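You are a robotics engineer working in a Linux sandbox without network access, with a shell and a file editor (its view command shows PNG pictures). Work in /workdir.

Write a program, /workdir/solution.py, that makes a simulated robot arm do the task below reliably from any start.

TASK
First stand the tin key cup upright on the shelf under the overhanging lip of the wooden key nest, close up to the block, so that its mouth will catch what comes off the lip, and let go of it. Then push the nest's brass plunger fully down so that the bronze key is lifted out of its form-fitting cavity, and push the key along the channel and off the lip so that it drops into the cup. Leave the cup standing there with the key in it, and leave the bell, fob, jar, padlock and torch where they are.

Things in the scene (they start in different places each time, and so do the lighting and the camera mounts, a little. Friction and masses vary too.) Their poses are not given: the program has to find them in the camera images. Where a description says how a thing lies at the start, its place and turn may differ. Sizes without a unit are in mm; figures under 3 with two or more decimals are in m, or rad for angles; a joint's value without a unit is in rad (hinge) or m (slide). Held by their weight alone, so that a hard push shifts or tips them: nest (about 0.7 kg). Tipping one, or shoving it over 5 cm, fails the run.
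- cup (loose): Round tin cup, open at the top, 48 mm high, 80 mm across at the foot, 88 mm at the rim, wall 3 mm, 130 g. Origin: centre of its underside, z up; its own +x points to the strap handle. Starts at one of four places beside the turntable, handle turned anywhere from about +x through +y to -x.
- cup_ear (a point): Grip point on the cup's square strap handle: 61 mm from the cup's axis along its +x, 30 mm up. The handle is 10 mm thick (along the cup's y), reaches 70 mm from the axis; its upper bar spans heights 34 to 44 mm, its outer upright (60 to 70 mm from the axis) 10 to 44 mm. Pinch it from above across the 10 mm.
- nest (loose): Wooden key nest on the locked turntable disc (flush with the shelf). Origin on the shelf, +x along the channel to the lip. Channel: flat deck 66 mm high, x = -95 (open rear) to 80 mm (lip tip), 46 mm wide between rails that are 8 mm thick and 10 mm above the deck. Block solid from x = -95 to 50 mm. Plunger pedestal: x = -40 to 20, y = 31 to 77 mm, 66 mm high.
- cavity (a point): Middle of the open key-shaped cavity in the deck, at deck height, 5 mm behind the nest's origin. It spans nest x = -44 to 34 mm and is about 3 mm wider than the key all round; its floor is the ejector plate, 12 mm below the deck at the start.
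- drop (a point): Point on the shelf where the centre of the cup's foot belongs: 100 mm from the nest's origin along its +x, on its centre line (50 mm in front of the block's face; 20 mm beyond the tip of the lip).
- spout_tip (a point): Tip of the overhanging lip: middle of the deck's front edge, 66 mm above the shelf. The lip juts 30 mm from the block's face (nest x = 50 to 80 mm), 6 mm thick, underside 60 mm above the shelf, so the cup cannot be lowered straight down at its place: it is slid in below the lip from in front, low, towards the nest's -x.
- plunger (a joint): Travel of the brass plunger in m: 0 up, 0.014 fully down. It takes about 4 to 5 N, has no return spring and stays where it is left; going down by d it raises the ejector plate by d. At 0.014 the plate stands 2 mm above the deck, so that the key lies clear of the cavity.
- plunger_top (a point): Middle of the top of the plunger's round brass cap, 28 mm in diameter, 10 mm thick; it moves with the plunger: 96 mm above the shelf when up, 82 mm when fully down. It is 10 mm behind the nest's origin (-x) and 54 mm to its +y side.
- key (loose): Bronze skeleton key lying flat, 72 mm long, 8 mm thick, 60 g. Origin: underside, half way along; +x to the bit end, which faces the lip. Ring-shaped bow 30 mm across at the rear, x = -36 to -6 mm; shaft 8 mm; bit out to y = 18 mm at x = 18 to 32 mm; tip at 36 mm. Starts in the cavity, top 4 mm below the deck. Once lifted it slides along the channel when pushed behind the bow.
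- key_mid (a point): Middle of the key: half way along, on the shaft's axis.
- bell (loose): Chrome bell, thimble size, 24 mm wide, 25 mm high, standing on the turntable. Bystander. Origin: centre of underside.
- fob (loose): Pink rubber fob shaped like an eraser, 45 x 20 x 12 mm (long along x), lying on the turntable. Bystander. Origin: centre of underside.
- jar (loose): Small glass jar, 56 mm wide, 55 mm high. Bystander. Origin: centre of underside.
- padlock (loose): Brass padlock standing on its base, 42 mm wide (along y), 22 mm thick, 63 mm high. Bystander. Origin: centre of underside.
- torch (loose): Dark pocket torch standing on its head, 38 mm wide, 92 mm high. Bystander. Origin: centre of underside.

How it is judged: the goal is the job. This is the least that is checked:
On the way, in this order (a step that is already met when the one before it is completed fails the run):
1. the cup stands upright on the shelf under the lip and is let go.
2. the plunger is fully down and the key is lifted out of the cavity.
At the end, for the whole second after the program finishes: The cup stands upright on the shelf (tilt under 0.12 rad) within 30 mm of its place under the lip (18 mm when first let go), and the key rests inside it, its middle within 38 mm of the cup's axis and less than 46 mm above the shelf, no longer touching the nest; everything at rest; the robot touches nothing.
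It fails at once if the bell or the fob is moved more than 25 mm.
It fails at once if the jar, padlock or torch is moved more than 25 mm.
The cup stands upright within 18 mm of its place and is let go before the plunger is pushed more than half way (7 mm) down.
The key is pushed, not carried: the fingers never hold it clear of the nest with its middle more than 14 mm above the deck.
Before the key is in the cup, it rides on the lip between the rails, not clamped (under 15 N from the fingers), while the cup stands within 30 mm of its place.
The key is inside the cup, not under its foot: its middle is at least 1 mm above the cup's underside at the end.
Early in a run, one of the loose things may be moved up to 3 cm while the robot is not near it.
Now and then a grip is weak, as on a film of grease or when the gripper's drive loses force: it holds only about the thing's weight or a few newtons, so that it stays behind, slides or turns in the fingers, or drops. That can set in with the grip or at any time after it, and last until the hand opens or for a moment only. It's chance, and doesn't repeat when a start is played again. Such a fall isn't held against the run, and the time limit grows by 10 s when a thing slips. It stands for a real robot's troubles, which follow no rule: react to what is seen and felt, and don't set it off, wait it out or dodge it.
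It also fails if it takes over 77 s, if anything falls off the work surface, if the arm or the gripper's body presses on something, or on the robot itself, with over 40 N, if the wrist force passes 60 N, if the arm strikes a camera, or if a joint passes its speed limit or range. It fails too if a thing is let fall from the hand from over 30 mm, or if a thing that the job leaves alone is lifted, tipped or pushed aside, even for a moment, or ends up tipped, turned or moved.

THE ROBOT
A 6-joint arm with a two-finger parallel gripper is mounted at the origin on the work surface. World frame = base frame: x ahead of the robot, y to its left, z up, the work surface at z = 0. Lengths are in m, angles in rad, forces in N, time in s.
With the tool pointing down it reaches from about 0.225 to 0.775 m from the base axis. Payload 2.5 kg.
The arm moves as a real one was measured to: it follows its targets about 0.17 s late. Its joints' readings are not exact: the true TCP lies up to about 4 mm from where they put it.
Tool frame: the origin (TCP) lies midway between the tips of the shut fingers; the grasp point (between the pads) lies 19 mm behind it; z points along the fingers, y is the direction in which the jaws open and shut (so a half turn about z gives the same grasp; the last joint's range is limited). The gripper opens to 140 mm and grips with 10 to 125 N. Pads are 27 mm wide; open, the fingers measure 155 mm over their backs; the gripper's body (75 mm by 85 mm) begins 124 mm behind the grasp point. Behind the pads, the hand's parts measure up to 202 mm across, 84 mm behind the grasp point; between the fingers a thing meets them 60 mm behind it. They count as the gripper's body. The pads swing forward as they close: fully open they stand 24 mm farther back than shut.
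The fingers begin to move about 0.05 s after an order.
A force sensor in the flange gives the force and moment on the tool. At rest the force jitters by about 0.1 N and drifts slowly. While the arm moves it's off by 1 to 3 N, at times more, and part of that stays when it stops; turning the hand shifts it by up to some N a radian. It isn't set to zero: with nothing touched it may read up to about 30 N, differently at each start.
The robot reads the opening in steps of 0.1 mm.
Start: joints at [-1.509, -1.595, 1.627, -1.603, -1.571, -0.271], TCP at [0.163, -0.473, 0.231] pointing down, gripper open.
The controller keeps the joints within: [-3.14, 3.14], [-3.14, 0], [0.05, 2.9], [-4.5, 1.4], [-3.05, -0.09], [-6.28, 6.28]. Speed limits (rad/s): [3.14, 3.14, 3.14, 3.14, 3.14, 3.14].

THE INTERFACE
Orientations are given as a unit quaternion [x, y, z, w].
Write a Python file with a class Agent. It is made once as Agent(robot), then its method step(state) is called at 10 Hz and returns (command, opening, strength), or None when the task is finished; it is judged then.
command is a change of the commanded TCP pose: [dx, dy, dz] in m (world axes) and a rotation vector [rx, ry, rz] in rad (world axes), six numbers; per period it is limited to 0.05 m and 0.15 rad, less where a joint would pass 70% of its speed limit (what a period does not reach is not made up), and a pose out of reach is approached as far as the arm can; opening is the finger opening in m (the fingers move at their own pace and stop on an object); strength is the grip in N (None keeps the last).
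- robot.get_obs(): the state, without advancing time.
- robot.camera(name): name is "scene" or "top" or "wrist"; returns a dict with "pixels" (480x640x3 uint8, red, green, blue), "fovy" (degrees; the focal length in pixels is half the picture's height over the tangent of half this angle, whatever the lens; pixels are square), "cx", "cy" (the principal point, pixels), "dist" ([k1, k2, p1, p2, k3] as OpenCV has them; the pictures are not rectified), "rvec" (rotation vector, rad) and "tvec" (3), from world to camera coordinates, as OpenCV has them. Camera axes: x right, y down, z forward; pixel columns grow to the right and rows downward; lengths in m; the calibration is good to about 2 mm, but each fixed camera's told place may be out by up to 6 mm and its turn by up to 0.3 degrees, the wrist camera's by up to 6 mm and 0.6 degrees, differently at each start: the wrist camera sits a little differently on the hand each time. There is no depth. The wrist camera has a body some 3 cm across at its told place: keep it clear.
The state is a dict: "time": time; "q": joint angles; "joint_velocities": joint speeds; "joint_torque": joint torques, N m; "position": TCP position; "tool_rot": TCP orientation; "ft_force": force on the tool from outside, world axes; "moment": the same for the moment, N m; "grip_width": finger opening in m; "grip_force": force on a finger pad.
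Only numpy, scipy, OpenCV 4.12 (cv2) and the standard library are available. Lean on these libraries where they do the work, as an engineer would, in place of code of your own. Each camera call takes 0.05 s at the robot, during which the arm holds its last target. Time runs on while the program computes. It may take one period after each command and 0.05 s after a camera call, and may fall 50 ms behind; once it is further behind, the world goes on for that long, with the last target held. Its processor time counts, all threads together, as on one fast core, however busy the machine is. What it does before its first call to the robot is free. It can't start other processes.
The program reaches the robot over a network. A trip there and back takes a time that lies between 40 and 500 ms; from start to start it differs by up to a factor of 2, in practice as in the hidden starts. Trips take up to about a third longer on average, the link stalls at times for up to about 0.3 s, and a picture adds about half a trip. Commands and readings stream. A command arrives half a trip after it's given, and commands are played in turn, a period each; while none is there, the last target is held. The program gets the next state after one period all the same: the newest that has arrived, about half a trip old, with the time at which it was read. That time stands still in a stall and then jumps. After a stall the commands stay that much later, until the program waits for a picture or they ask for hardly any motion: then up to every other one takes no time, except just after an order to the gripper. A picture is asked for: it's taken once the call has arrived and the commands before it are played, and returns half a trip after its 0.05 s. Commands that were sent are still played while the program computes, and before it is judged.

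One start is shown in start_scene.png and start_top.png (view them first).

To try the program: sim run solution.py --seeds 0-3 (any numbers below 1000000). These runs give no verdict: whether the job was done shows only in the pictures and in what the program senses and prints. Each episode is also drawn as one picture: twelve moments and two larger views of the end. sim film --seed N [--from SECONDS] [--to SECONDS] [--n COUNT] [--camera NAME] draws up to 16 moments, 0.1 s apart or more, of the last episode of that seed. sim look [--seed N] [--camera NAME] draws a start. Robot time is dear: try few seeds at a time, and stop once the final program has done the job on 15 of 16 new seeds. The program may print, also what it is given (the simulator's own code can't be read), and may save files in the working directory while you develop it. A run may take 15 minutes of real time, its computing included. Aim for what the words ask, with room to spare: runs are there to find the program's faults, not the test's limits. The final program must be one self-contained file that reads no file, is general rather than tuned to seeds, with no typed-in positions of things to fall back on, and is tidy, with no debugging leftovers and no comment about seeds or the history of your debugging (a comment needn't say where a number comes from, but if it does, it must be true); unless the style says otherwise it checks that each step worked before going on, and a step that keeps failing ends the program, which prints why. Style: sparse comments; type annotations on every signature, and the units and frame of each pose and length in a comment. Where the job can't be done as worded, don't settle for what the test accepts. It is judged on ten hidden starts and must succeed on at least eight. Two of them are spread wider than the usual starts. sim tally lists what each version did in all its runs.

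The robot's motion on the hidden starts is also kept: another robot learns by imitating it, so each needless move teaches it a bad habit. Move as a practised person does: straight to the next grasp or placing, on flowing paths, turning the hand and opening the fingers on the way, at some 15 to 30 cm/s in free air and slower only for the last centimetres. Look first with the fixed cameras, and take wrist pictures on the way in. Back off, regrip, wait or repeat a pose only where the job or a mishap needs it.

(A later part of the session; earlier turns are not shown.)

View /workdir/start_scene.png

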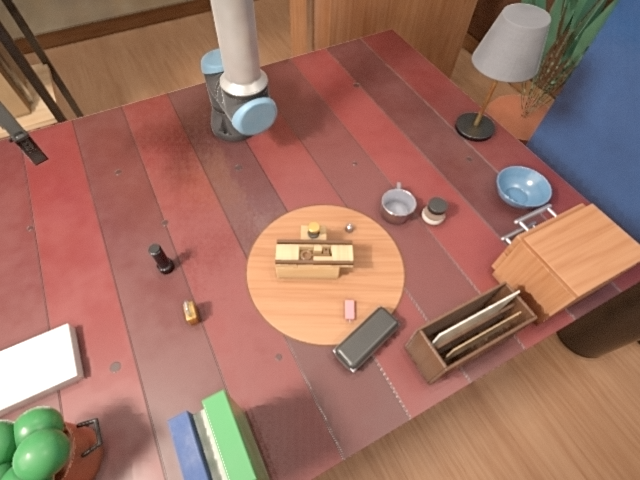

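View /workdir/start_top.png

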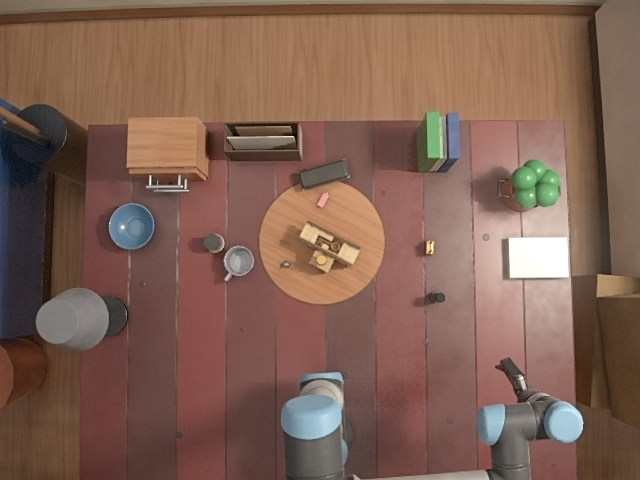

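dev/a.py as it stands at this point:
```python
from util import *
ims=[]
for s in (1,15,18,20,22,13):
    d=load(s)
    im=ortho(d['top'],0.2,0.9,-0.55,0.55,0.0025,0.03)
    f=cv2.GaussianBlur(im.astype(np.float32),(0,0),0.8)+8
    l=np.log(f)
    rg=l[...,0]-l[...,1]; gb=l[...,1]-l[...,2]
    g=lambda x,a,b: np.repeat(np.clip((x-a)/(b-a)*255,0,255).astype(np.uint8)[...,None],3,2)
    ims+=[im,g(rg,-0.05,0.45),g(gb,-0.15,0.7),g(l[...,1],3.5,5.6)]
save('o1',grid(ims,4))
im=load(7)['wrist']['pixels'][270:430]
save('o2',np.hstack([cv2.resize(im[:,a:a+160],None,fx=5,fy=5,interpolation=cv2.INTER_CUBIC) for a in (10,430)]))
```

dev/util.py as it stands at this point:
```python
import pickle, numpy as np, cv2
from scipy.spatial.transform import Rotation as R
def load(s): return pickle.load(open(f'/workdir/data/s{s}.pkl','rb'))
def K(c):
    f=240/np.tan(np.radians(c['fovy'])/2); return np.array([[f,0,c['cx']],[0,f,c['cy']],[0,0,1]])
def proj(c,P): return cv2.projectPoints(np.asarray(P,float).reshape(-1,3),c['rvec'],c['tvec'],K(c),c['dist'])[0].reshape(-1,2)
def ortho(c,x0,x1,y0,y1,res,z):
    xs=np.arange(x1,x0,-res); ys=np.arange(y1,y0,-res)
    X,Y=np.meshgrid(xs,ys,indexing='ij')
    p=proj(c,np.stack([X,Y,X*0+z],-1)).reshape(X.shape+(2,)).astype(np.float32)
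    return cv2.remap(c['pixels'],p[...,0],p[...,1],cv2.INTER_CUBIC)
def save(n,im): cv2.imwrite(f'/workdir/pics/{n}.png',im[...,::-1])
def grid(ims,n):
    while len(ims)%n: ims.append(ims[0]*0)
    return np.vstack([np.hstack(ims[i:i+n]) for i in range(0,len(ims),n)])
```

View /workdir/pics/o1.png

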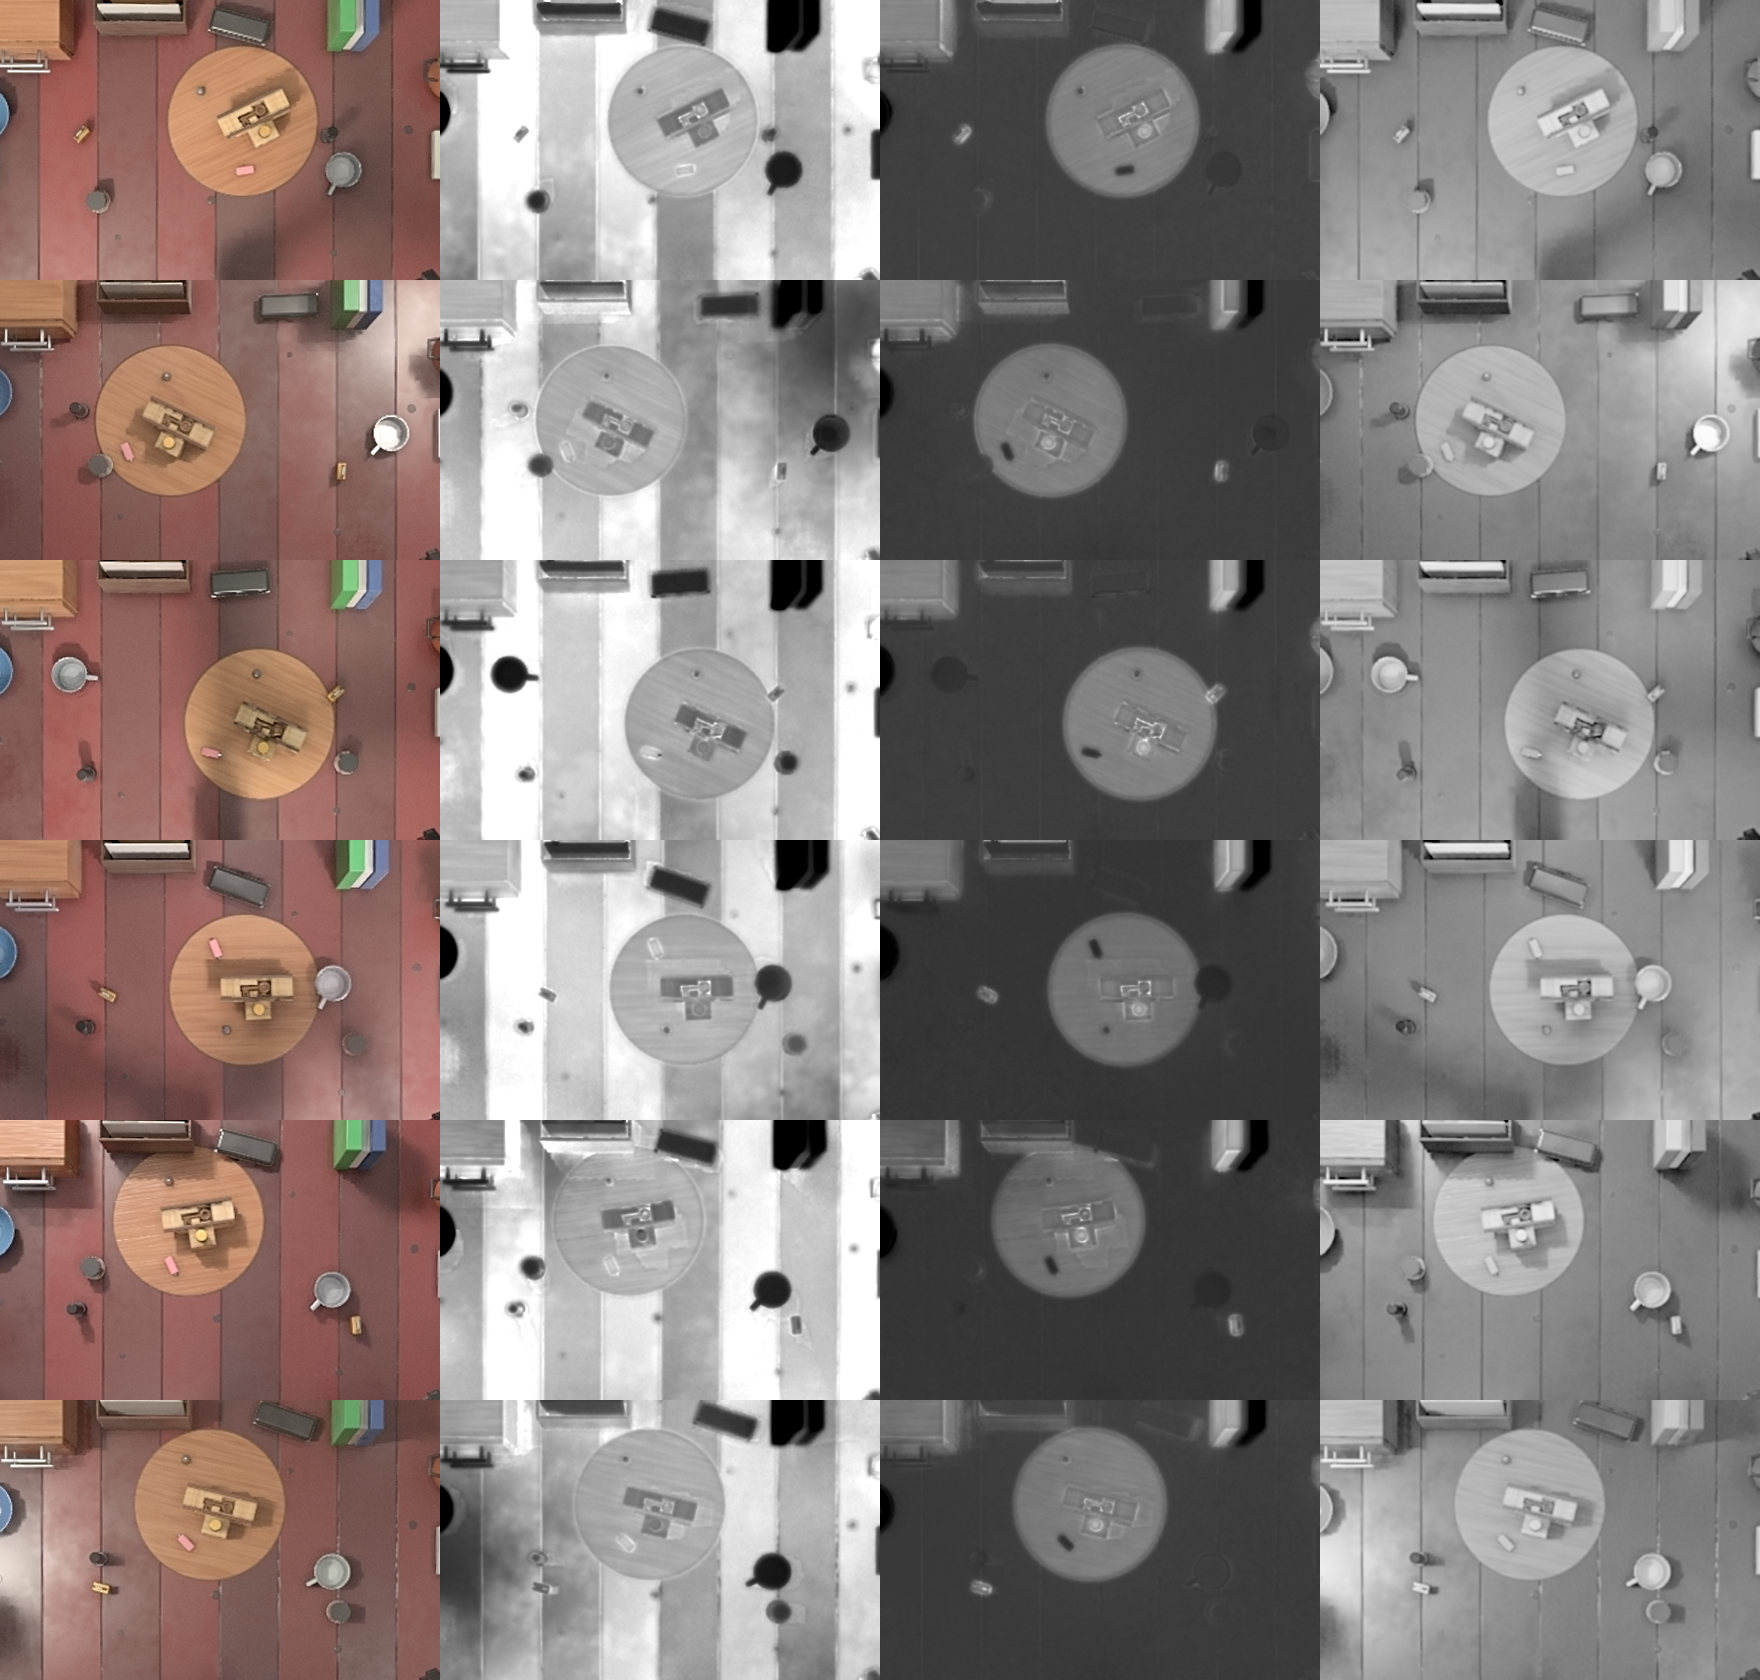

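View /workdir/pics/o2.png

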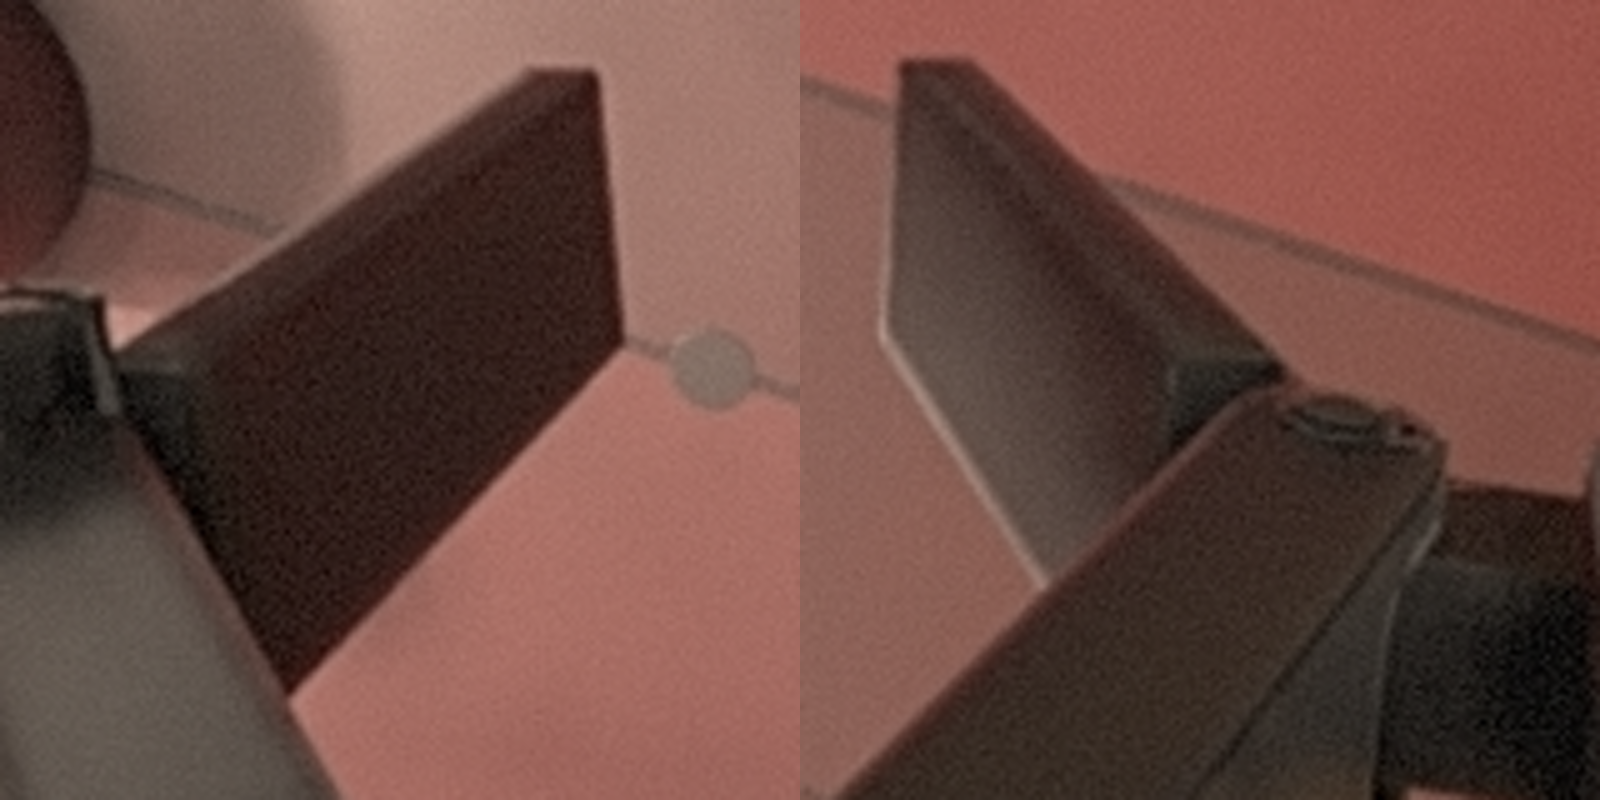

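```bash
cd /workdir/dev; cat > per.py <<'E'
"""Stand the key cup under the nest's lip, press the plunger, and push the key into the cup.

Lengths are in m, angles in rad, forces in N and times in s. A pose is [x, y, z, yaw] in the
world (robot base) frame unless a comment names another frame. The hand always points down;
its yaw is the heading of the tool's +x, the side that carries the wrist camera.
"""
from collections.abc import Callable, Generator
from dataclasses import dataclass
from typing import Any

import cv2
import numpy as np
from scipy.interpolate import BSpline
from scipy.ndimage import gaussian_filter1d, map_coordinates, maximum_filter1d
from scipy.optimize import least_squares
from scipy.spatial.transform import Rotation

cv2.setNumThreads(1)

Array = np.ndarray

# Cup frame, m.
CUP_RADIUS = 0.044
CUP_HEIGHT = 0.048
HANDLE_TOP = 0.044
HANDLE_REACH = 0.070
HANDLE_HALF_WIDTH = 0.005

# Nest frame, m.
DECK = 0.066
RAIL_TOP = 0.076
REAR, LIP = -0.095, 0.080
RAIL_INNER, RAIL_OUTER = 0.023, 0.031
PEDESTAL = (-0.040, 0.020, 0.031, 0.077)  # x from, x to, y from, y to
CAP = np.array([-0.010, 0.054, 0.096])
CAP_RADIUS = 0.014
PLUNGER_TRAVEL = 0.014

DISC_RADIUS = 0.19  # m, the turntable as measured in the top picture

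# Weights on log red, green and blue; the ratios do not change with shading.
BRIGHT = np.array([0.3, 0.5, 0.2], np.float32)
RED = np.array([1.0, -1.0, 0.0], np.float32)
YELLOW = np.array([0.0, 1.0, -1.0], np.float32)


class Failure(Exception):
    """A step of the job could not be done."""


def wrap(angle: float | Array) -> float | Array:
    return (angle + np.pi) % (2 * np.pi) - np.pi


def heading(angle: float | Array) -> Array:
    return np.stack([np.cos(angle), np.sin(angle)], axis=-1)


def to_world(pose: Array, points: Array) -> Array:
    """Points (m) of the frame at `pose`, in the world frame."""
    return Rotation.from_rotvec([0, 0, pose[3]]).apply(points) + pose[:3]


def to_local(pose: Array, points: Array) -> Array:
    """World points (m) in the frame at `pose`."""
    return Rotation.from_rotvec([0, 0, -pose[3]]).apply(points - pose[:3])


# ---------------------------------------------------------------- vision


class View:
    """One picture with its calibration."""

    def __init__(self, shot: dict[str, Any], mount_error: Array | None = None) -> None:
        focal = shot["pixels"].shape[0] / 2 / np.tan(np.radians(shot["fovy"]) / 2)
        self.matrix = np.array([[focal, 0, shot["cx"]], [0, focal, shot["cy"]], [0, 0, 1]])
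        self.dist = np.asarray(shot["dist"], float)
        self.log = np.log(cv2.GaussianBlur(shot["pixels"].astype(np.float32), (0, 0), 0.7) + 8)
        # World to camera frame; mount_error is [shift (m), rotation vector] in the camera frame.
        self.rot, self.shift = Rotation.from_rotvec(shot["rvec"]), np.asarray(shot["tvec"], float)
        if mount_error is not None:
            turn = Rotation.from_rotvec(mount_error[3:])
            self.rot, self.shift = turn * self.rot, turn.apply(self.shift) + mount_error[:3]
        self.eye = -self.rot.inv().apply(self.shift)  # m, world

    def project(self, points: Array) -> Array:
        """Pixels of world points (m)."""
        return cv2.projectPoints(points, self.rot.as_rotvec(), self.shift, self.matrix, self.dist)[0][:, 0]


class Plan:
    """A view redrawn on a level square of the world (m): columns run along x, rows along y."""

    def __init__(self, view: View, centre: Array, half: float, height: float, cell: float) -> None:
        size = 2 * round(half / cell) + 1
        self.cell, self.corner = cell, np.asarray(centre[:2]) - cell * (size // 2)
        to_camera = view.rot.as_matrix() @ np.array([[cell, 0, self.corner[0]], [0, cell, self.corner[1]], [0, 0, height]])
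        to_camera[:, 2] += view.shift
        maps = cv2.initUndistortRectifyMap(view.matrix, view.dist, np.linalg.inv(to_camera), np.eye(3), (size, size), cv2.CV_32FC1)
        self.log = cv2.remap(view.log, *maps, cv2.INTER_LINEAR, borderMode=cv2.BORDER_REPLICATE)
        self.xy = self.corner + cell * np.dstack(np.meshgrid(np.arange(size), np.arange(size)))

    def distance(self, point: Array) -> Array:
        """Of each cell from a world point, m."""
        return np.linalg.norm(self.xy - point[:2], axis=-1)

    def peak(self, score: Array) -> tuple[Array, float]:
        """World xy (m) and value of the best cell; a smaller map lies centred on the plan."""
        _, value, _, cell = cv2.minMaxLoc(score)
        return self.corner + self.cell * (np.array(cell) + (len(self.log) - len(score)) / 2), value

    def match(self, image: Array, template: Array) -> tuple[Array, float]:
        return self.peak(cv2.matchTemplate(image, template.astype(np.float32), cv2.TM_CCOEFF_NORMED))

    def stencil(self, half: float, yaw: float = 0.0) -> tuple[Array, Array]:
        """x and y (m) of a template's cells, in a frame turned by `yaw` about its middle."""
        steps = self.cell * np.arange(-round(half / self.cell), round(half / self.cell) + 1)
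        x, y = np.meshgrid(steps, steps)
        return x * np.cos(yaw) + y * np.sin(yaw), y * np.cos(yaw) - x * np.sin(yaw)


@dataclass
class Edge:
    """A polyline (m, model frame); seen from the camera, `colour` is greater on its left."""

    points: Array
    colour: Array


def line(start: tuple, end: tuple, colour: Array, count: int = 8) -> Edge:
    return Edge(np.linspace(start, end, count), colour)


def arc(centre: tuple | Array, radius: float, start: float, end: float, colour: Array, count: int) -> Edge:
    ring = np.pad(radius * heading(np.linspace(start, end, count)), ((0, 0), (0, 1)))
    return Edge(ring + centre, colour)


def fit_edges(view: View, edges: list[Edge], place: Callable[[Array, Array], Array], guess: Array,
              spread: Array, reaches: tuple[float, ...]) -> tuple[Array, float]:
    """Fit `place(parameters, model points) -> world points` to the picture's edges.

    `spread` is the guess's standard deviation, `reaches` the search widths in pixels, wide to
    narrow. Returns the parameters and the share of the points that lie on an edge.
    """
    points = np.vstack([edge.points for edge in edges])
    ahead = points + 0.05 * np.vstack([np.gradient(edge.points, axis=0) for edge in edges])
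    colours = np.vstack([np.tile(edge.colour, (len(edge.points), 1)) for edge in edges])
    rows, columns = view.log.shape[:2]
    scaled = np.zeros(len(guess))
    for reach in reaches:
        pixels = view.project(place(guess + scaled * spread, points))
        along = view.project(place(guess + scaled * spread, ahead)) - pixels
        left = along[:, ::-1] * [1, -1] / np.linalg.norm(along, axis=1, keepdims=True)
        offsets = np.arange(-reach, reach + 0.1, 0.25)
        probes = (pixels[:, None] + offsets[:, None] * left[:, None]).astype(np.float32)
        profiles = np.einsum("nkc,nc->nk", cv2.remap(view.log, probes, None, cv2.INTER_LINEAR, borderMode=cv2.BORDER_REPLICATE), colours)
        slopes = 4 * gaussian_filter1d(profiles, 3, axis=1, order=1, mode="nearest")
        inside = np.all((pixels > 0) & (pixels < [columns - 1, rows - 1]), axis=1)
        found = inside & (slopes.max(axis=1) > 0.012)
        targets = pixels + offsets[slopes.argmax(axis=1), None] * left
        tolerance = max(0.6, reach / 6)

        def misses(trial: Array) -> Array:
            return np.sum((view.project(place(guess + trial * spread, points)) - targets) * left, axis=1)

        def residuals(trial: Array) -> Array:
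            squashed = np.arcsinh(misses(trial)[found] / tolerance)
            return np.concatenate([squashed, trial])

        scaled = least_squares(residuals, scaled, loss="soft_l1", max_nfev=8, ftol=1e-3).x
    return guess + scaled * spread, float(np.sum(found & (np.abs(misses(scaled)) < 1.2)) / max(inside.sum(), 20))


def calibrate_wrist(shot: dict[str, Any], state: dict[str, Any]) -> Array:
    """The wrist camera's mount error (see View), from the outline of the fully open pads."""
    view = View(shot)
    x, inner, outer, tip = 0.0135, 0.070, 0.0775, -0.024  # m, tool frame
    edges = []
    for side in (1, -1):
        corners = np.array([(-x, inner, tip - 0.035), (-x, inner, tip), (x, inner, tip), (x, outer, tip), (x, outer, tip - 0.05)]) * [1, side, 1]
        for start, end, count in zip(corners, corners[1:], (12, 12, 5, 12)):
            edges.append(line(0.9 * start + 0.1 * end, 0.1 * start + 0.9 * end, side * -(BRIGHT + RED), count))
    tool = Rotation.from_quat(state["tool_rot"])

    def place(error: Array, points: Array) -> Array:
        seen = view.rot.apply(tool.apply(points) + state["position"]) + view.shift
        return view.rot.inv().apply(Rotation.from_rotvec(error[3:]).apply(seen) + error[:3] - view.shift)

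    error, share = fit_edges(view, edges, place, np.zeros(6), np.repeat([0.004, 0.005], 3), (24, 12, 5, 3))
    return error, share


def refine_cup(view: View, guess: Array, spread: Array) -> tuple[Array, float]:
    grey = 0.3 * BRIGHT - RED
    edges = [arc((0, 0, CUP_HEIGHT), CUP_RADIUS, 0.3, 2 * np.pi - 0.3, grey, 60),
             line((0.049, -HANDLE_HALF_WIDTH, HANDLE_TOP), (0.067, -HANDLE_HALF_WIDTH, HANDLE_TOP), grey),
             line((0.067, HANDLE_HALF_WIDTH, HANDLE_TOP), (0.049, HANDLE_HALF_WIDTH, HANDLE_TOP), grey)]
    per_mm = view.matrix[0, 0] / np.linalg.norm(view.eye - guess[:3]) / 1000
    return fit_edges(view, edges, to_world, guess, spread, (max(3, 6 * per_mm), max(2, 3 * per_mm), 2.5))


def find_cup(view: View, centre: Array, half: float, z_spread: float) -> tuple[Array, float]:
    """The standing cup's pose within `half` (m) of `centre`, and the quality of the fit."""
    plan = Plan(view, centre, half + 0.06, CUP_HEIGHT, 0.002)
    red = np.clip(plan.log @ RED, 0.0, 0.3)
    xy, v = plan.match(red, np.hypot(*plan.stencil(0.06)) > CUP_RADIUS)
    yaws = np.radians(np.arange(0, 360, 2))
    spokes = xy + np.linspace(0.051, 0.066, 6)[:, None, None] * heading(yaws)
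    around = map_coordinates(red - 0.15 * (plan.log @ BRIGHT), ((spokes - plan.corner) / plan.cell).T[::-1], order=1, mode="nearest").mean(axis=1)
    around = gaussian_filter1d(around, 1.5, mode="wrap")
    yaw = yaws[np.argmax(np.minimum(np.roll(around, 6), np.roll(around, -6)) - around)]
    return refine_cup(view, np.array([*xy, 0, yaw]), np.array([0.01, 0.01, z_spread, 0.2]))+(v,)


def nest_edges(eye: Array) -> list[Edge]:
    """The nest's outline in its own frame, as seen from `eye` (m, nest frame)."""
    edges = []
    for low, high in ((RAIL_INNER, RAIL_OUTER), (-RAIL_OUTER, -RAIL_INNER)):
        for y, sign in ((low, -1), (high, 1)):
            z = DECK if sign * (eye[1] - y) > 0 else RAIL_TOP
            edges.append(line((REAR + 0.005, y, z), (LIP - 0.005, y, z), sign * BRIGHT, 20))
    pale = 0.5 * BRIGHT - RED
    x0, x1, y0, y1 = PEDESTAL
    edges += [line((LIP, -0.018, DECK), (LIP, 0.018, DECK), pale, 12),
              line((REAR, 0.018, DECK), (REAR, -0.018, DECK), pale, 12),
              line((x1, y0 + 0.012, DECK), (x1, y1 - 0.003, DECK), pale),
              line((x0, y1 - 0.003, DECK), (x0, y0 + 0.012, DECK), pale),
              line((x1 - 0.003, y1, DECK), (x0 + 0.003, y1, DECK), pale)]
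    return edges


def find_nest(view: View, centre: Array, half: float, yaws: Array, z_spread: float) -> tuple[Array, float]:
    """The nest's pose within `half` (m) of `centre` and near one of `yaws`, and the fit's quality."""
    plan = Plan(view, centre, half + 0.105, DECK + 0.004, 0.003)
    image = plan.log @ (BRIGHT - 2 * RED)
    image -= cv2.GaussianBlur(image, (0, 0), 6)
    trials = []
    for yaw in yaws:
        x, y = plan.stencil(0.105, yaw)
        length = (x > REAR) & (x < LIP)
        template = 1.0 * (length & (abs(y) < RAIL_INNER)) - 1.0 * (length & (abs(y) >= RAIL_INNER) & (abs(y) < RAIL_OUTER))
        template += (x > PEDESTAL[0]) & (x < PEDESTAL[1]) & (y > PEDESTAL[2]) & (y < PEDESTAL[3])
        template[(np.hypot(x + 0.026, y) < 0.018) | ((abs(x - 0.01) < 0.024) & (abs(y) < 0.007))] = -0.7
        template = cv2.GaussianBlur(template, (0, 0), 0.8)
        xy, score = plan.match(image, template - cv2.GaussianBlur(template, (0, 0), 6))
        trials.append((score, np.array([*xy, 0, yaw])))
    v, guess = max(trials, key=lambda trial: trial[0])
    per_mm = view.matrix[0, 0] / np.linalg.norm(view.eye - guess[:3]) / 1000
    return fit_edges(view, nest_edges(to_local(guess, view.eye)), to_world, guess, np.array([0.01, 0.01, z_spread, 0.1]),
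                     (max(2.5, 6 * per_mm), max(2, 3 * per_mm), 2))+(v,)


@dataclass
class Bystander:
    name: str
    radius: float  # m, of its footprint
    height: float  # m
    colour: Array  # in which it stands out from its surroundings
    on_disc: bool


BYSTANDERS = (Bystander("fob", 0.025, 0.012, -YELLOW + 0.3 * BRIGHT, True),
              Bystander("bell", 0.012, 0.025, -YELLOW - RED - 0.3 * BRIGHT, True),
              Bystander("padlock", 0.024, 0.063, YELLOW - 0.5 * RED, False),
              Bystander("torch", 0.019, 0.092, -BRIGHT - 0.3 * RED, False),
              Bystander("jar", 0.028, 0.055, -RED, False))


def find_disc(view: View) -> Array:
    """World xy (m) of the turntable's middle."""
    plan = Plan(view, np.array([0.5, 0.0]), 0.6, 0.0, 0.005)
    return plan.match(np.clip(plan.log @ YELLOW, 0.05, 0.3), np.hypot(*plan.stencil(0.22)) < DISC_RADIUS)[0]


def find_bystanders(view: View, disc: Array, nest: Array, cup: Array) -> list[Array]:
    """World xy (m) of each of BYSTANDERS: the best blob of its colour and size."""
    places: list[Array] = []; info=[]
    for thing in BYSTANDERS:
        plan = Plan(view, disc if thing.on_disc else np.array([0.5, 0.0]), 0.22 if thing.on_disc else 0.52, 0.7 * thing.height, 0.003)
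        image = cv2.GaussianBlur(plan.log @ thing.colour, (0, 0), 0.3 * thing.radius / plan.cell)
        ring = abs(np.hypot(*plan.stencil(thing.radius + 0.015)) - thing.radius - 0.012) < plan.cell / 2
        score = image - 0.5 * (cv2.dilate(image, ring.astype(np.uint8)) + cv2.filter2D(image, -1, ring / ring.sum()))
        local = to_local(nest, np.pad(plan.xy.reshape(-1, 2), ((0, 0), (0, 1)))).reshape(*score.shape, 3)
        x, y = local[..., 0], local[..., 1]
        taken = (x > REAR - 0.01) & (x < LIP + 0.01) & (abs(y) < RAIL_OUTER + 0.01)
        taken |= (x > PEDESTAL[0] - 0.01) & (x < PEDESTAL[1] + 0.01) & (y > 0) & (y < PEDESTAL[3] + 0.01)
        taken |= (plan.distance(cup) < CUP_RADIUS + 0.012) | (plan.distance(to_world(cup, [0.06, 0, 0])) < 0.02)
        taken |= plan.distance(disc) > DISC_RADIUS - 0.015 if thing.on_disc else (abs(plan.xy[..., 0] - 0.5) > 0.24) | (abs(plan.xy[...,1])>0.48)
        for other, place in zip(BYSTANDERS, places):
            taken |= plan.distance(place) < other.radius + 0.01
        score[taken] = -1
        p, v = plan.peak(score); places.append(p)
        score[plan.distance(p)<0.04]=-1; info.append((round(v,2),round(plan.peak(score)[1],2)))
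    return places, info
E
cat > a.py <<'E'
from util import *
from per import *
import time,sys
np.set_printoptions(precision=1,suppress=True,linewidth=200)
ims=[];E=[]
for s in range(24):
    d=load(s); t=time.process_time()
    e,sh=calibrate_wrist(d['wrist'],d['state']);E.append(e); t1=time.process_time()
    top=View(d['top']); sc=View(d['scene'])
    disc=find_disc(top)
    nest,q,v=find_nest(top,disc,0.06,np.radians(np.arange(0,360,6)),1e-4)
    cup,qc,vc=find_cup(top,np.array([0.5,0]),0.5,1e-4)
    pl,info=find_bystanders(top,disc,nest,cup); t2=time.process_time()
    n2,q2,v2=find_nest(sc,nest,0.04,nest[3]+np.array([-.1,0,.1]),1e-4)
    c2,qc2,vc2=find_cup(sc,cup,0.04,1e-4)
    k=np.array([1e3,1e3,1e3,57.3])
    print(s,e*1e3,f'{sh:.2f} nest {q:.2f} {v:.2f} {q2:.2f} {v2:.2f}',(n2-nest)*k,f'cup {qc:.2f} {vc:.2f} {qc2:.2f} {vc2:.2f}',(c2-cup)*k,info,f'{t1-t:.2f} {t2-t1:.2f}')
    im=d['top']['pixels'].copy(); im=cv2.resize(im,None,fx=2,fy=2,interpolation=cv2.INTER_CUBIC)
    P=lambda p:[tuple(int(round(a)) for a in u*2+.5) for u in top.project(np.array(p,float).reshape(-1,3))]
    for ed in nest_edges(to_local(nest,top.eye)):
        for u in P(to_world(nest,ed.points)): cv2.circle(im,u,0,(0,0,255),1)
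    cv2.line(im,*P(to_world(cup,[[0,0,.048],[.07,0,.044]])),(0,255,0),1)
    for b,p in zip(BYSTANDERS,pl):
        u=P([*p,b.height*.7])[0]; cv2.circle(im,u,18,(0,255,255),1); cv2.putText(im,b.name,(u[0]+15,u[1]),0,.5,(255,255,255),1)
    ims.append(im[300:700,330:970])
print(np.mean(E,0)*1e3,np.std(E,0)*1e3)
save('o1',grid(ims[:12],3));save('o2',grid(ims[12:],3))
E
OMP_NUM_THREADS=1 python3 a.py
```

View /workdir/pics/o2.png

```text
0 [-4.2  7.5 -4.9 -2.2 -5.2 -8.5] 0.27 nest 0.88 0.59 0.94 0.70 [-10.3  -1.7   0.   -0.4] cup 1.00 0.94 0.95 0.94 [-9.9 -2.1  0.  -0.7] [(0.26, 0.04), (0.26, 0.1), (0.19, 0.12), (0.68, 0.29), (0.26, 0.15)] 0.02 0.18
1 [  5.2   6.3 -11.1  -1.4   1.1   1.3] 0.21 nest 0.79 0.68 0.88 0.55 [  7.8 -11.9   0.    0. ] cup 1.00 0.92 1.00 0.94 [  9.2 -10.6   0.   -0.3] [(0.25, 0.04), (0.25, 0.01), (0.3, 0.12), (0.41, 0.31), (0.25, 0.12)] 0.02 0.16
2 [ -2.3   0.6 -11.1  -0.9   1.3   6.3] 0.40 nest 0.92 0.74 0.89 0.70 [-7.3  3.2 -0.  -0.7] cup 0.95 0.92 0.96 0.94 [-9.1  2.1  0.  -0.7] [(0.28, 0.03), (0.22, 0.02), (0.11, 0.09), (0.31, 0.27), (0.22, 0.2)] 0.03 0.18
3 [ -1.2   6.7  -4.4  -7.4  -1.4 -18.4] 0.33 nest 0.86 0.67 0.89 0.60 [1.2 5.5 0.  0.1] cup 0.96 0.94 0.99 0.93 [2.8 1.7 0.  0.9] [(0.23, 0.07), (0.17, 0.09), (0.18, 0.08), (0.62, 0.27), (0.22, 0.13)] 0.02 0.16
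4 [  0.1  -0.3   9.6  -2.6  -0.9 -23.9] 0.43 nest 0.90 0.68 0.76 0.66 [ 0.2  1.6 -0.   0.7] cup 0.99 0.93 0.75 0.89 [-4.5  2.3  0.  -0.8] [(0.22, 0.07), (0.26, 0.01), (0.29, 0.09), (0.37, 0.19), (0.21, 0.08)] 0.02 0.16
5 [ 0.2  3.3  6.4  3.2 -0.2 -3.2] 0.30 nest 0.91 0.68 0.92 0.65 [ 1.2 -1.5 -0.   0. ] cup 0.95 0.94 0.86 0.94 [ 2.5 -2.3  0.   1.1] [(0.25, 0.04), (0.22, 0.09), (0.29, 0.1), (0.39, 0.26), (0.24, 0.16)] 0.02 0.17
6 [ 3.4  9.4 -2.5 -0.4  4.6 13.5] 0.28 nest 0.81 0.63 0.82 0.63 [ 2.8  5.7  0.  -0. ] cup 1.00 0.93 0.89 0.90 [2.  6.2 0.  0.3] [(0.24, 0.03), (0.2, 0.01), (0.25, 0.11), (0.43, 0.27), (0.26, 0.08)] 0.02 0.17
7 [ -1.5   3.1 -21.6  -3.1  -1.9  -1.8] 0.21 nest 0.92 0.57 0.90 0.60 [-1.7  2.7  0.  -0.4] cup 1.00 0.94 0.95 0.94 [-4.6  4.7  0.  -2.1] [(0.23, 0.06), (0.14, 0.1), (0.33, 0.13), (0.41, 0.35), (0.27, 0.13)] 0.03 0.17
8 [  3.6   4.9 -13.4  -3.9   1.4  -3.6] 0.34 nest 0.86 0.69 0.93 0.73 [ 6.6 -0.1  0.   0.3] cup 0.93 0.94 0.97 0.91 [ 7.3 -3.3  0.   0.5] [(0.25, 0.04), (0.18, 0.01), (0.24, 0.14), (0.57, 0.26), (0.3, 0.11)] 0.02 0.17
9 [ -7.1   3.3 -17.2   0.3  -0.8   1.9] 0.28 nest 0.95 0.71 0.88 0.67 [-9.8  1.2  0.  -0.2] cup 0.92 0.94 0.67 0.80 [-13.4   4.1   0.   -3.2] [(0.23, 0.03), (0.22, 0.05), (0.25, 0.11), (0.59, 0.45), (0.25, 0.11)] 0.02 0.17
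10 [  7.    8.8 -12.3   0.7  -0.9  16.6] 0.29 nest 0.87 0.63 0.78 0.58 [ 4.5  2.6 -0.  -0. ] cup 1.00 0.94 0.80 0.80 [ 0.3  2.5  0.  -2.1] [(0.23, 0.01), (0.22, 0.01), (0.24, 0.12), (0.43, 0.27), (0.27, 0.11)] 0.02 0.17
11 [  0.4   1.  -20.9  -1.4  -0.2  -0.5] 0.15 nest 0.73 0.59 0.81 0.69 [ 4.6 -3.   0.  -0.1] cup 1.00 0.95 1.00 0.94 [ 4.6 -3.3  0.  -0.7] [(0.31, 0.07), (0.26, 0.02), (0.13, 0.09), (0.46, 0.33), (0.21, 0.13)] 0.03 0.18
12 [  1.4   2.5 -23.3  -0.4  -0.3   3.3] 0.28 nest 0.86 0.62 0.88 0.60 [ 2.9 -5.8  0.   0.3] cup 1.00 0.93 0.99 0.95 [ 2.2 -9.2  0.   1. ] [(0.3, 0.07), (0.25, 0.11), (0.3, 0.08), (0.52, 0.46), (0.19, 0.1)] 0.02 0.17
13 [ 3.2  0.4 -4.   1.7  0.6  0.7] 0.39 nest 0.86 0.69 0.77 0.62 [-7.3 -2.4  0.  -0.7] cup 1.00 0.92 0.93 0.90 [-6.2 -1.   0.   0. ] [(0.23, 0.02), (0.17, 0.03), (0.24, 0.09), (0.41, 0.34), (0.19, 0.06)] 0.02 0.17
14 [ -1.5  -1.1 -12.3  -2.3  -1.5   3.9] 0.40 nest 0.84 0.60 0.92 0.70 [ 1.6 -0.5  0.   0.2] cup 1.00 0.93 0.96 0.94 [-0.1  0.6  0.   0.3] [(0.25, 0.03), (0.24, 0.11), (0.29, 0.09), (0.58, 0.49), (0.19, 0.14)] 0.02 0.17
15 [-1.2  5.7 -1.4 -1.5 -0.3  0.3] 0.09 nest 0.84 0.68 0.93 0.69 [ 4.5 -5.2 -0.  -0.1] cup 1.00 0.87 1.00 0.95 [ 1.  -1.5  0.   0.1] [(0.23, 0.03), (0.19, 0.01), (0.23, 0.06), (0.42, 0.34), (0.21, 0.14)] 0.03 0.17
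16 [ 0.3  1.  -9.2 -0.6 -0.2 -0.6] 0.24 nest 0.91 0.65 0.87 0.68 [ 8.   9.5 -0.   0.3] cup 0.92 0.91 1.00 0.91 [10.6 10.6  0.  -0.3] [(0.26, 0.04), (0.24, 0.01), (0.36, 0.11), (0.4, 0.38), (0.21, 0.15)] 0.02 0.17
17 [-3.   5.2 -1.3 -1.8  1.1 -4.3] 0.27 nest 0.79 0.59 0.72 0.61 [11.7 -6.7  0.  -0.1] cup 0.97 0.90 0.78 0.85 [ 9.2 -6.5  0.   2. ] [(0.23, 0.03), (0.14, 0.03), (0.26, 0.09), (0.33, 0.28), (0.2, 0.15)] 0.02 0.18
18 [ -2.    4.3 -19.8  -4.4   1.1   1.2] 0.27 nest 0.83 0.64 0.72 0.62 [ 3.7 -3.2 -0.   0.2] cup 1.00 0.94 1.00 0.91 [ 4.8 -3.8  0.  -0.2] [(0.19, 0.01), (0.26, 0.0), (0.14, 0.13), (0.38, 0.17), (0.23, 0.16)] 0.02 0.17
19 [  1.8   2.7 -21.9   0.3   0.2   1.7] 0.17 nest 0.88 0.72 0.91 0.69 [-8.5 -4.4  0.   0.3] cup 0.96 0.86 1.00 0.93 [-8.1 -4.   0.  -1.3] [(0.26, 0.02), (0.17, 0.02), (0.25, 0.12), (0.57, 0.46), (0.26, 0.11)] 0.02 0.17
20 [-7.6 -2.1 -5.  -0.3 -6.8 -2.9] 0.20 nest 0.77 0.56 0.83 0.67 [ 2.9  3.   0.  -0.4] cup 1.00 0.92 0.88 0.84 [3.4 5.2 0.  0.6] [(0.23, 0.03), (0.27, 0.01), (0.26, 0.13), (0.39, 0.29), (0.14, 0.1)] 0.02 0.18
21 [-1.5  9.3 -7.4  1.9  0.  -9.1] 0.30 nest 0.88 0.70 0.88 0.67 [-8.7 -7.5  0.  -0.1] cup 0.96 0.93 0.92 0.95 [-10.1  -8.    0.   -2.1] [(0.17, 0.02), (0.12, 0.01), (0.26, 0.08), (0.39, 0.33), (0.2, 0.11)] 0.02 0.18
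22 [ -2.6  -4.1 -11.7  -2.9   1.9  15.4] 0.48 nest 0.89 0.64 0.89 0.57 [-2.6  4.6  0.   0.7] cup 0.92 0.93 0.96 0.94 [-2.1  5.6  0.   2.8] [(0.22, 0.04), (0.12, 0.02), (0.27, 0.12), (0.51, 0.35), (0.27, 0.2)] 0.02 0.18
23 [ -2.    0.  -17.5  -0.   -2.1   1.8] 0.41 nest 0.86 0.63 0.94 0.59 [0.9 5.8 0.  0.6] cup 1.00 0.95 0.97 0.94 [-3.2  5.6  0.   0. ] [(0.27, 0.02), (0.13, 0.07), (0.29, 0.08), (0.43, 0.41), (0.19, 0.15)] 0.02 0.18
[-0.5  3.3 -9.9 -1.2 -0.4 -0.4] [3.4 3.6 8.6 2.2 2.2 8.9]
```

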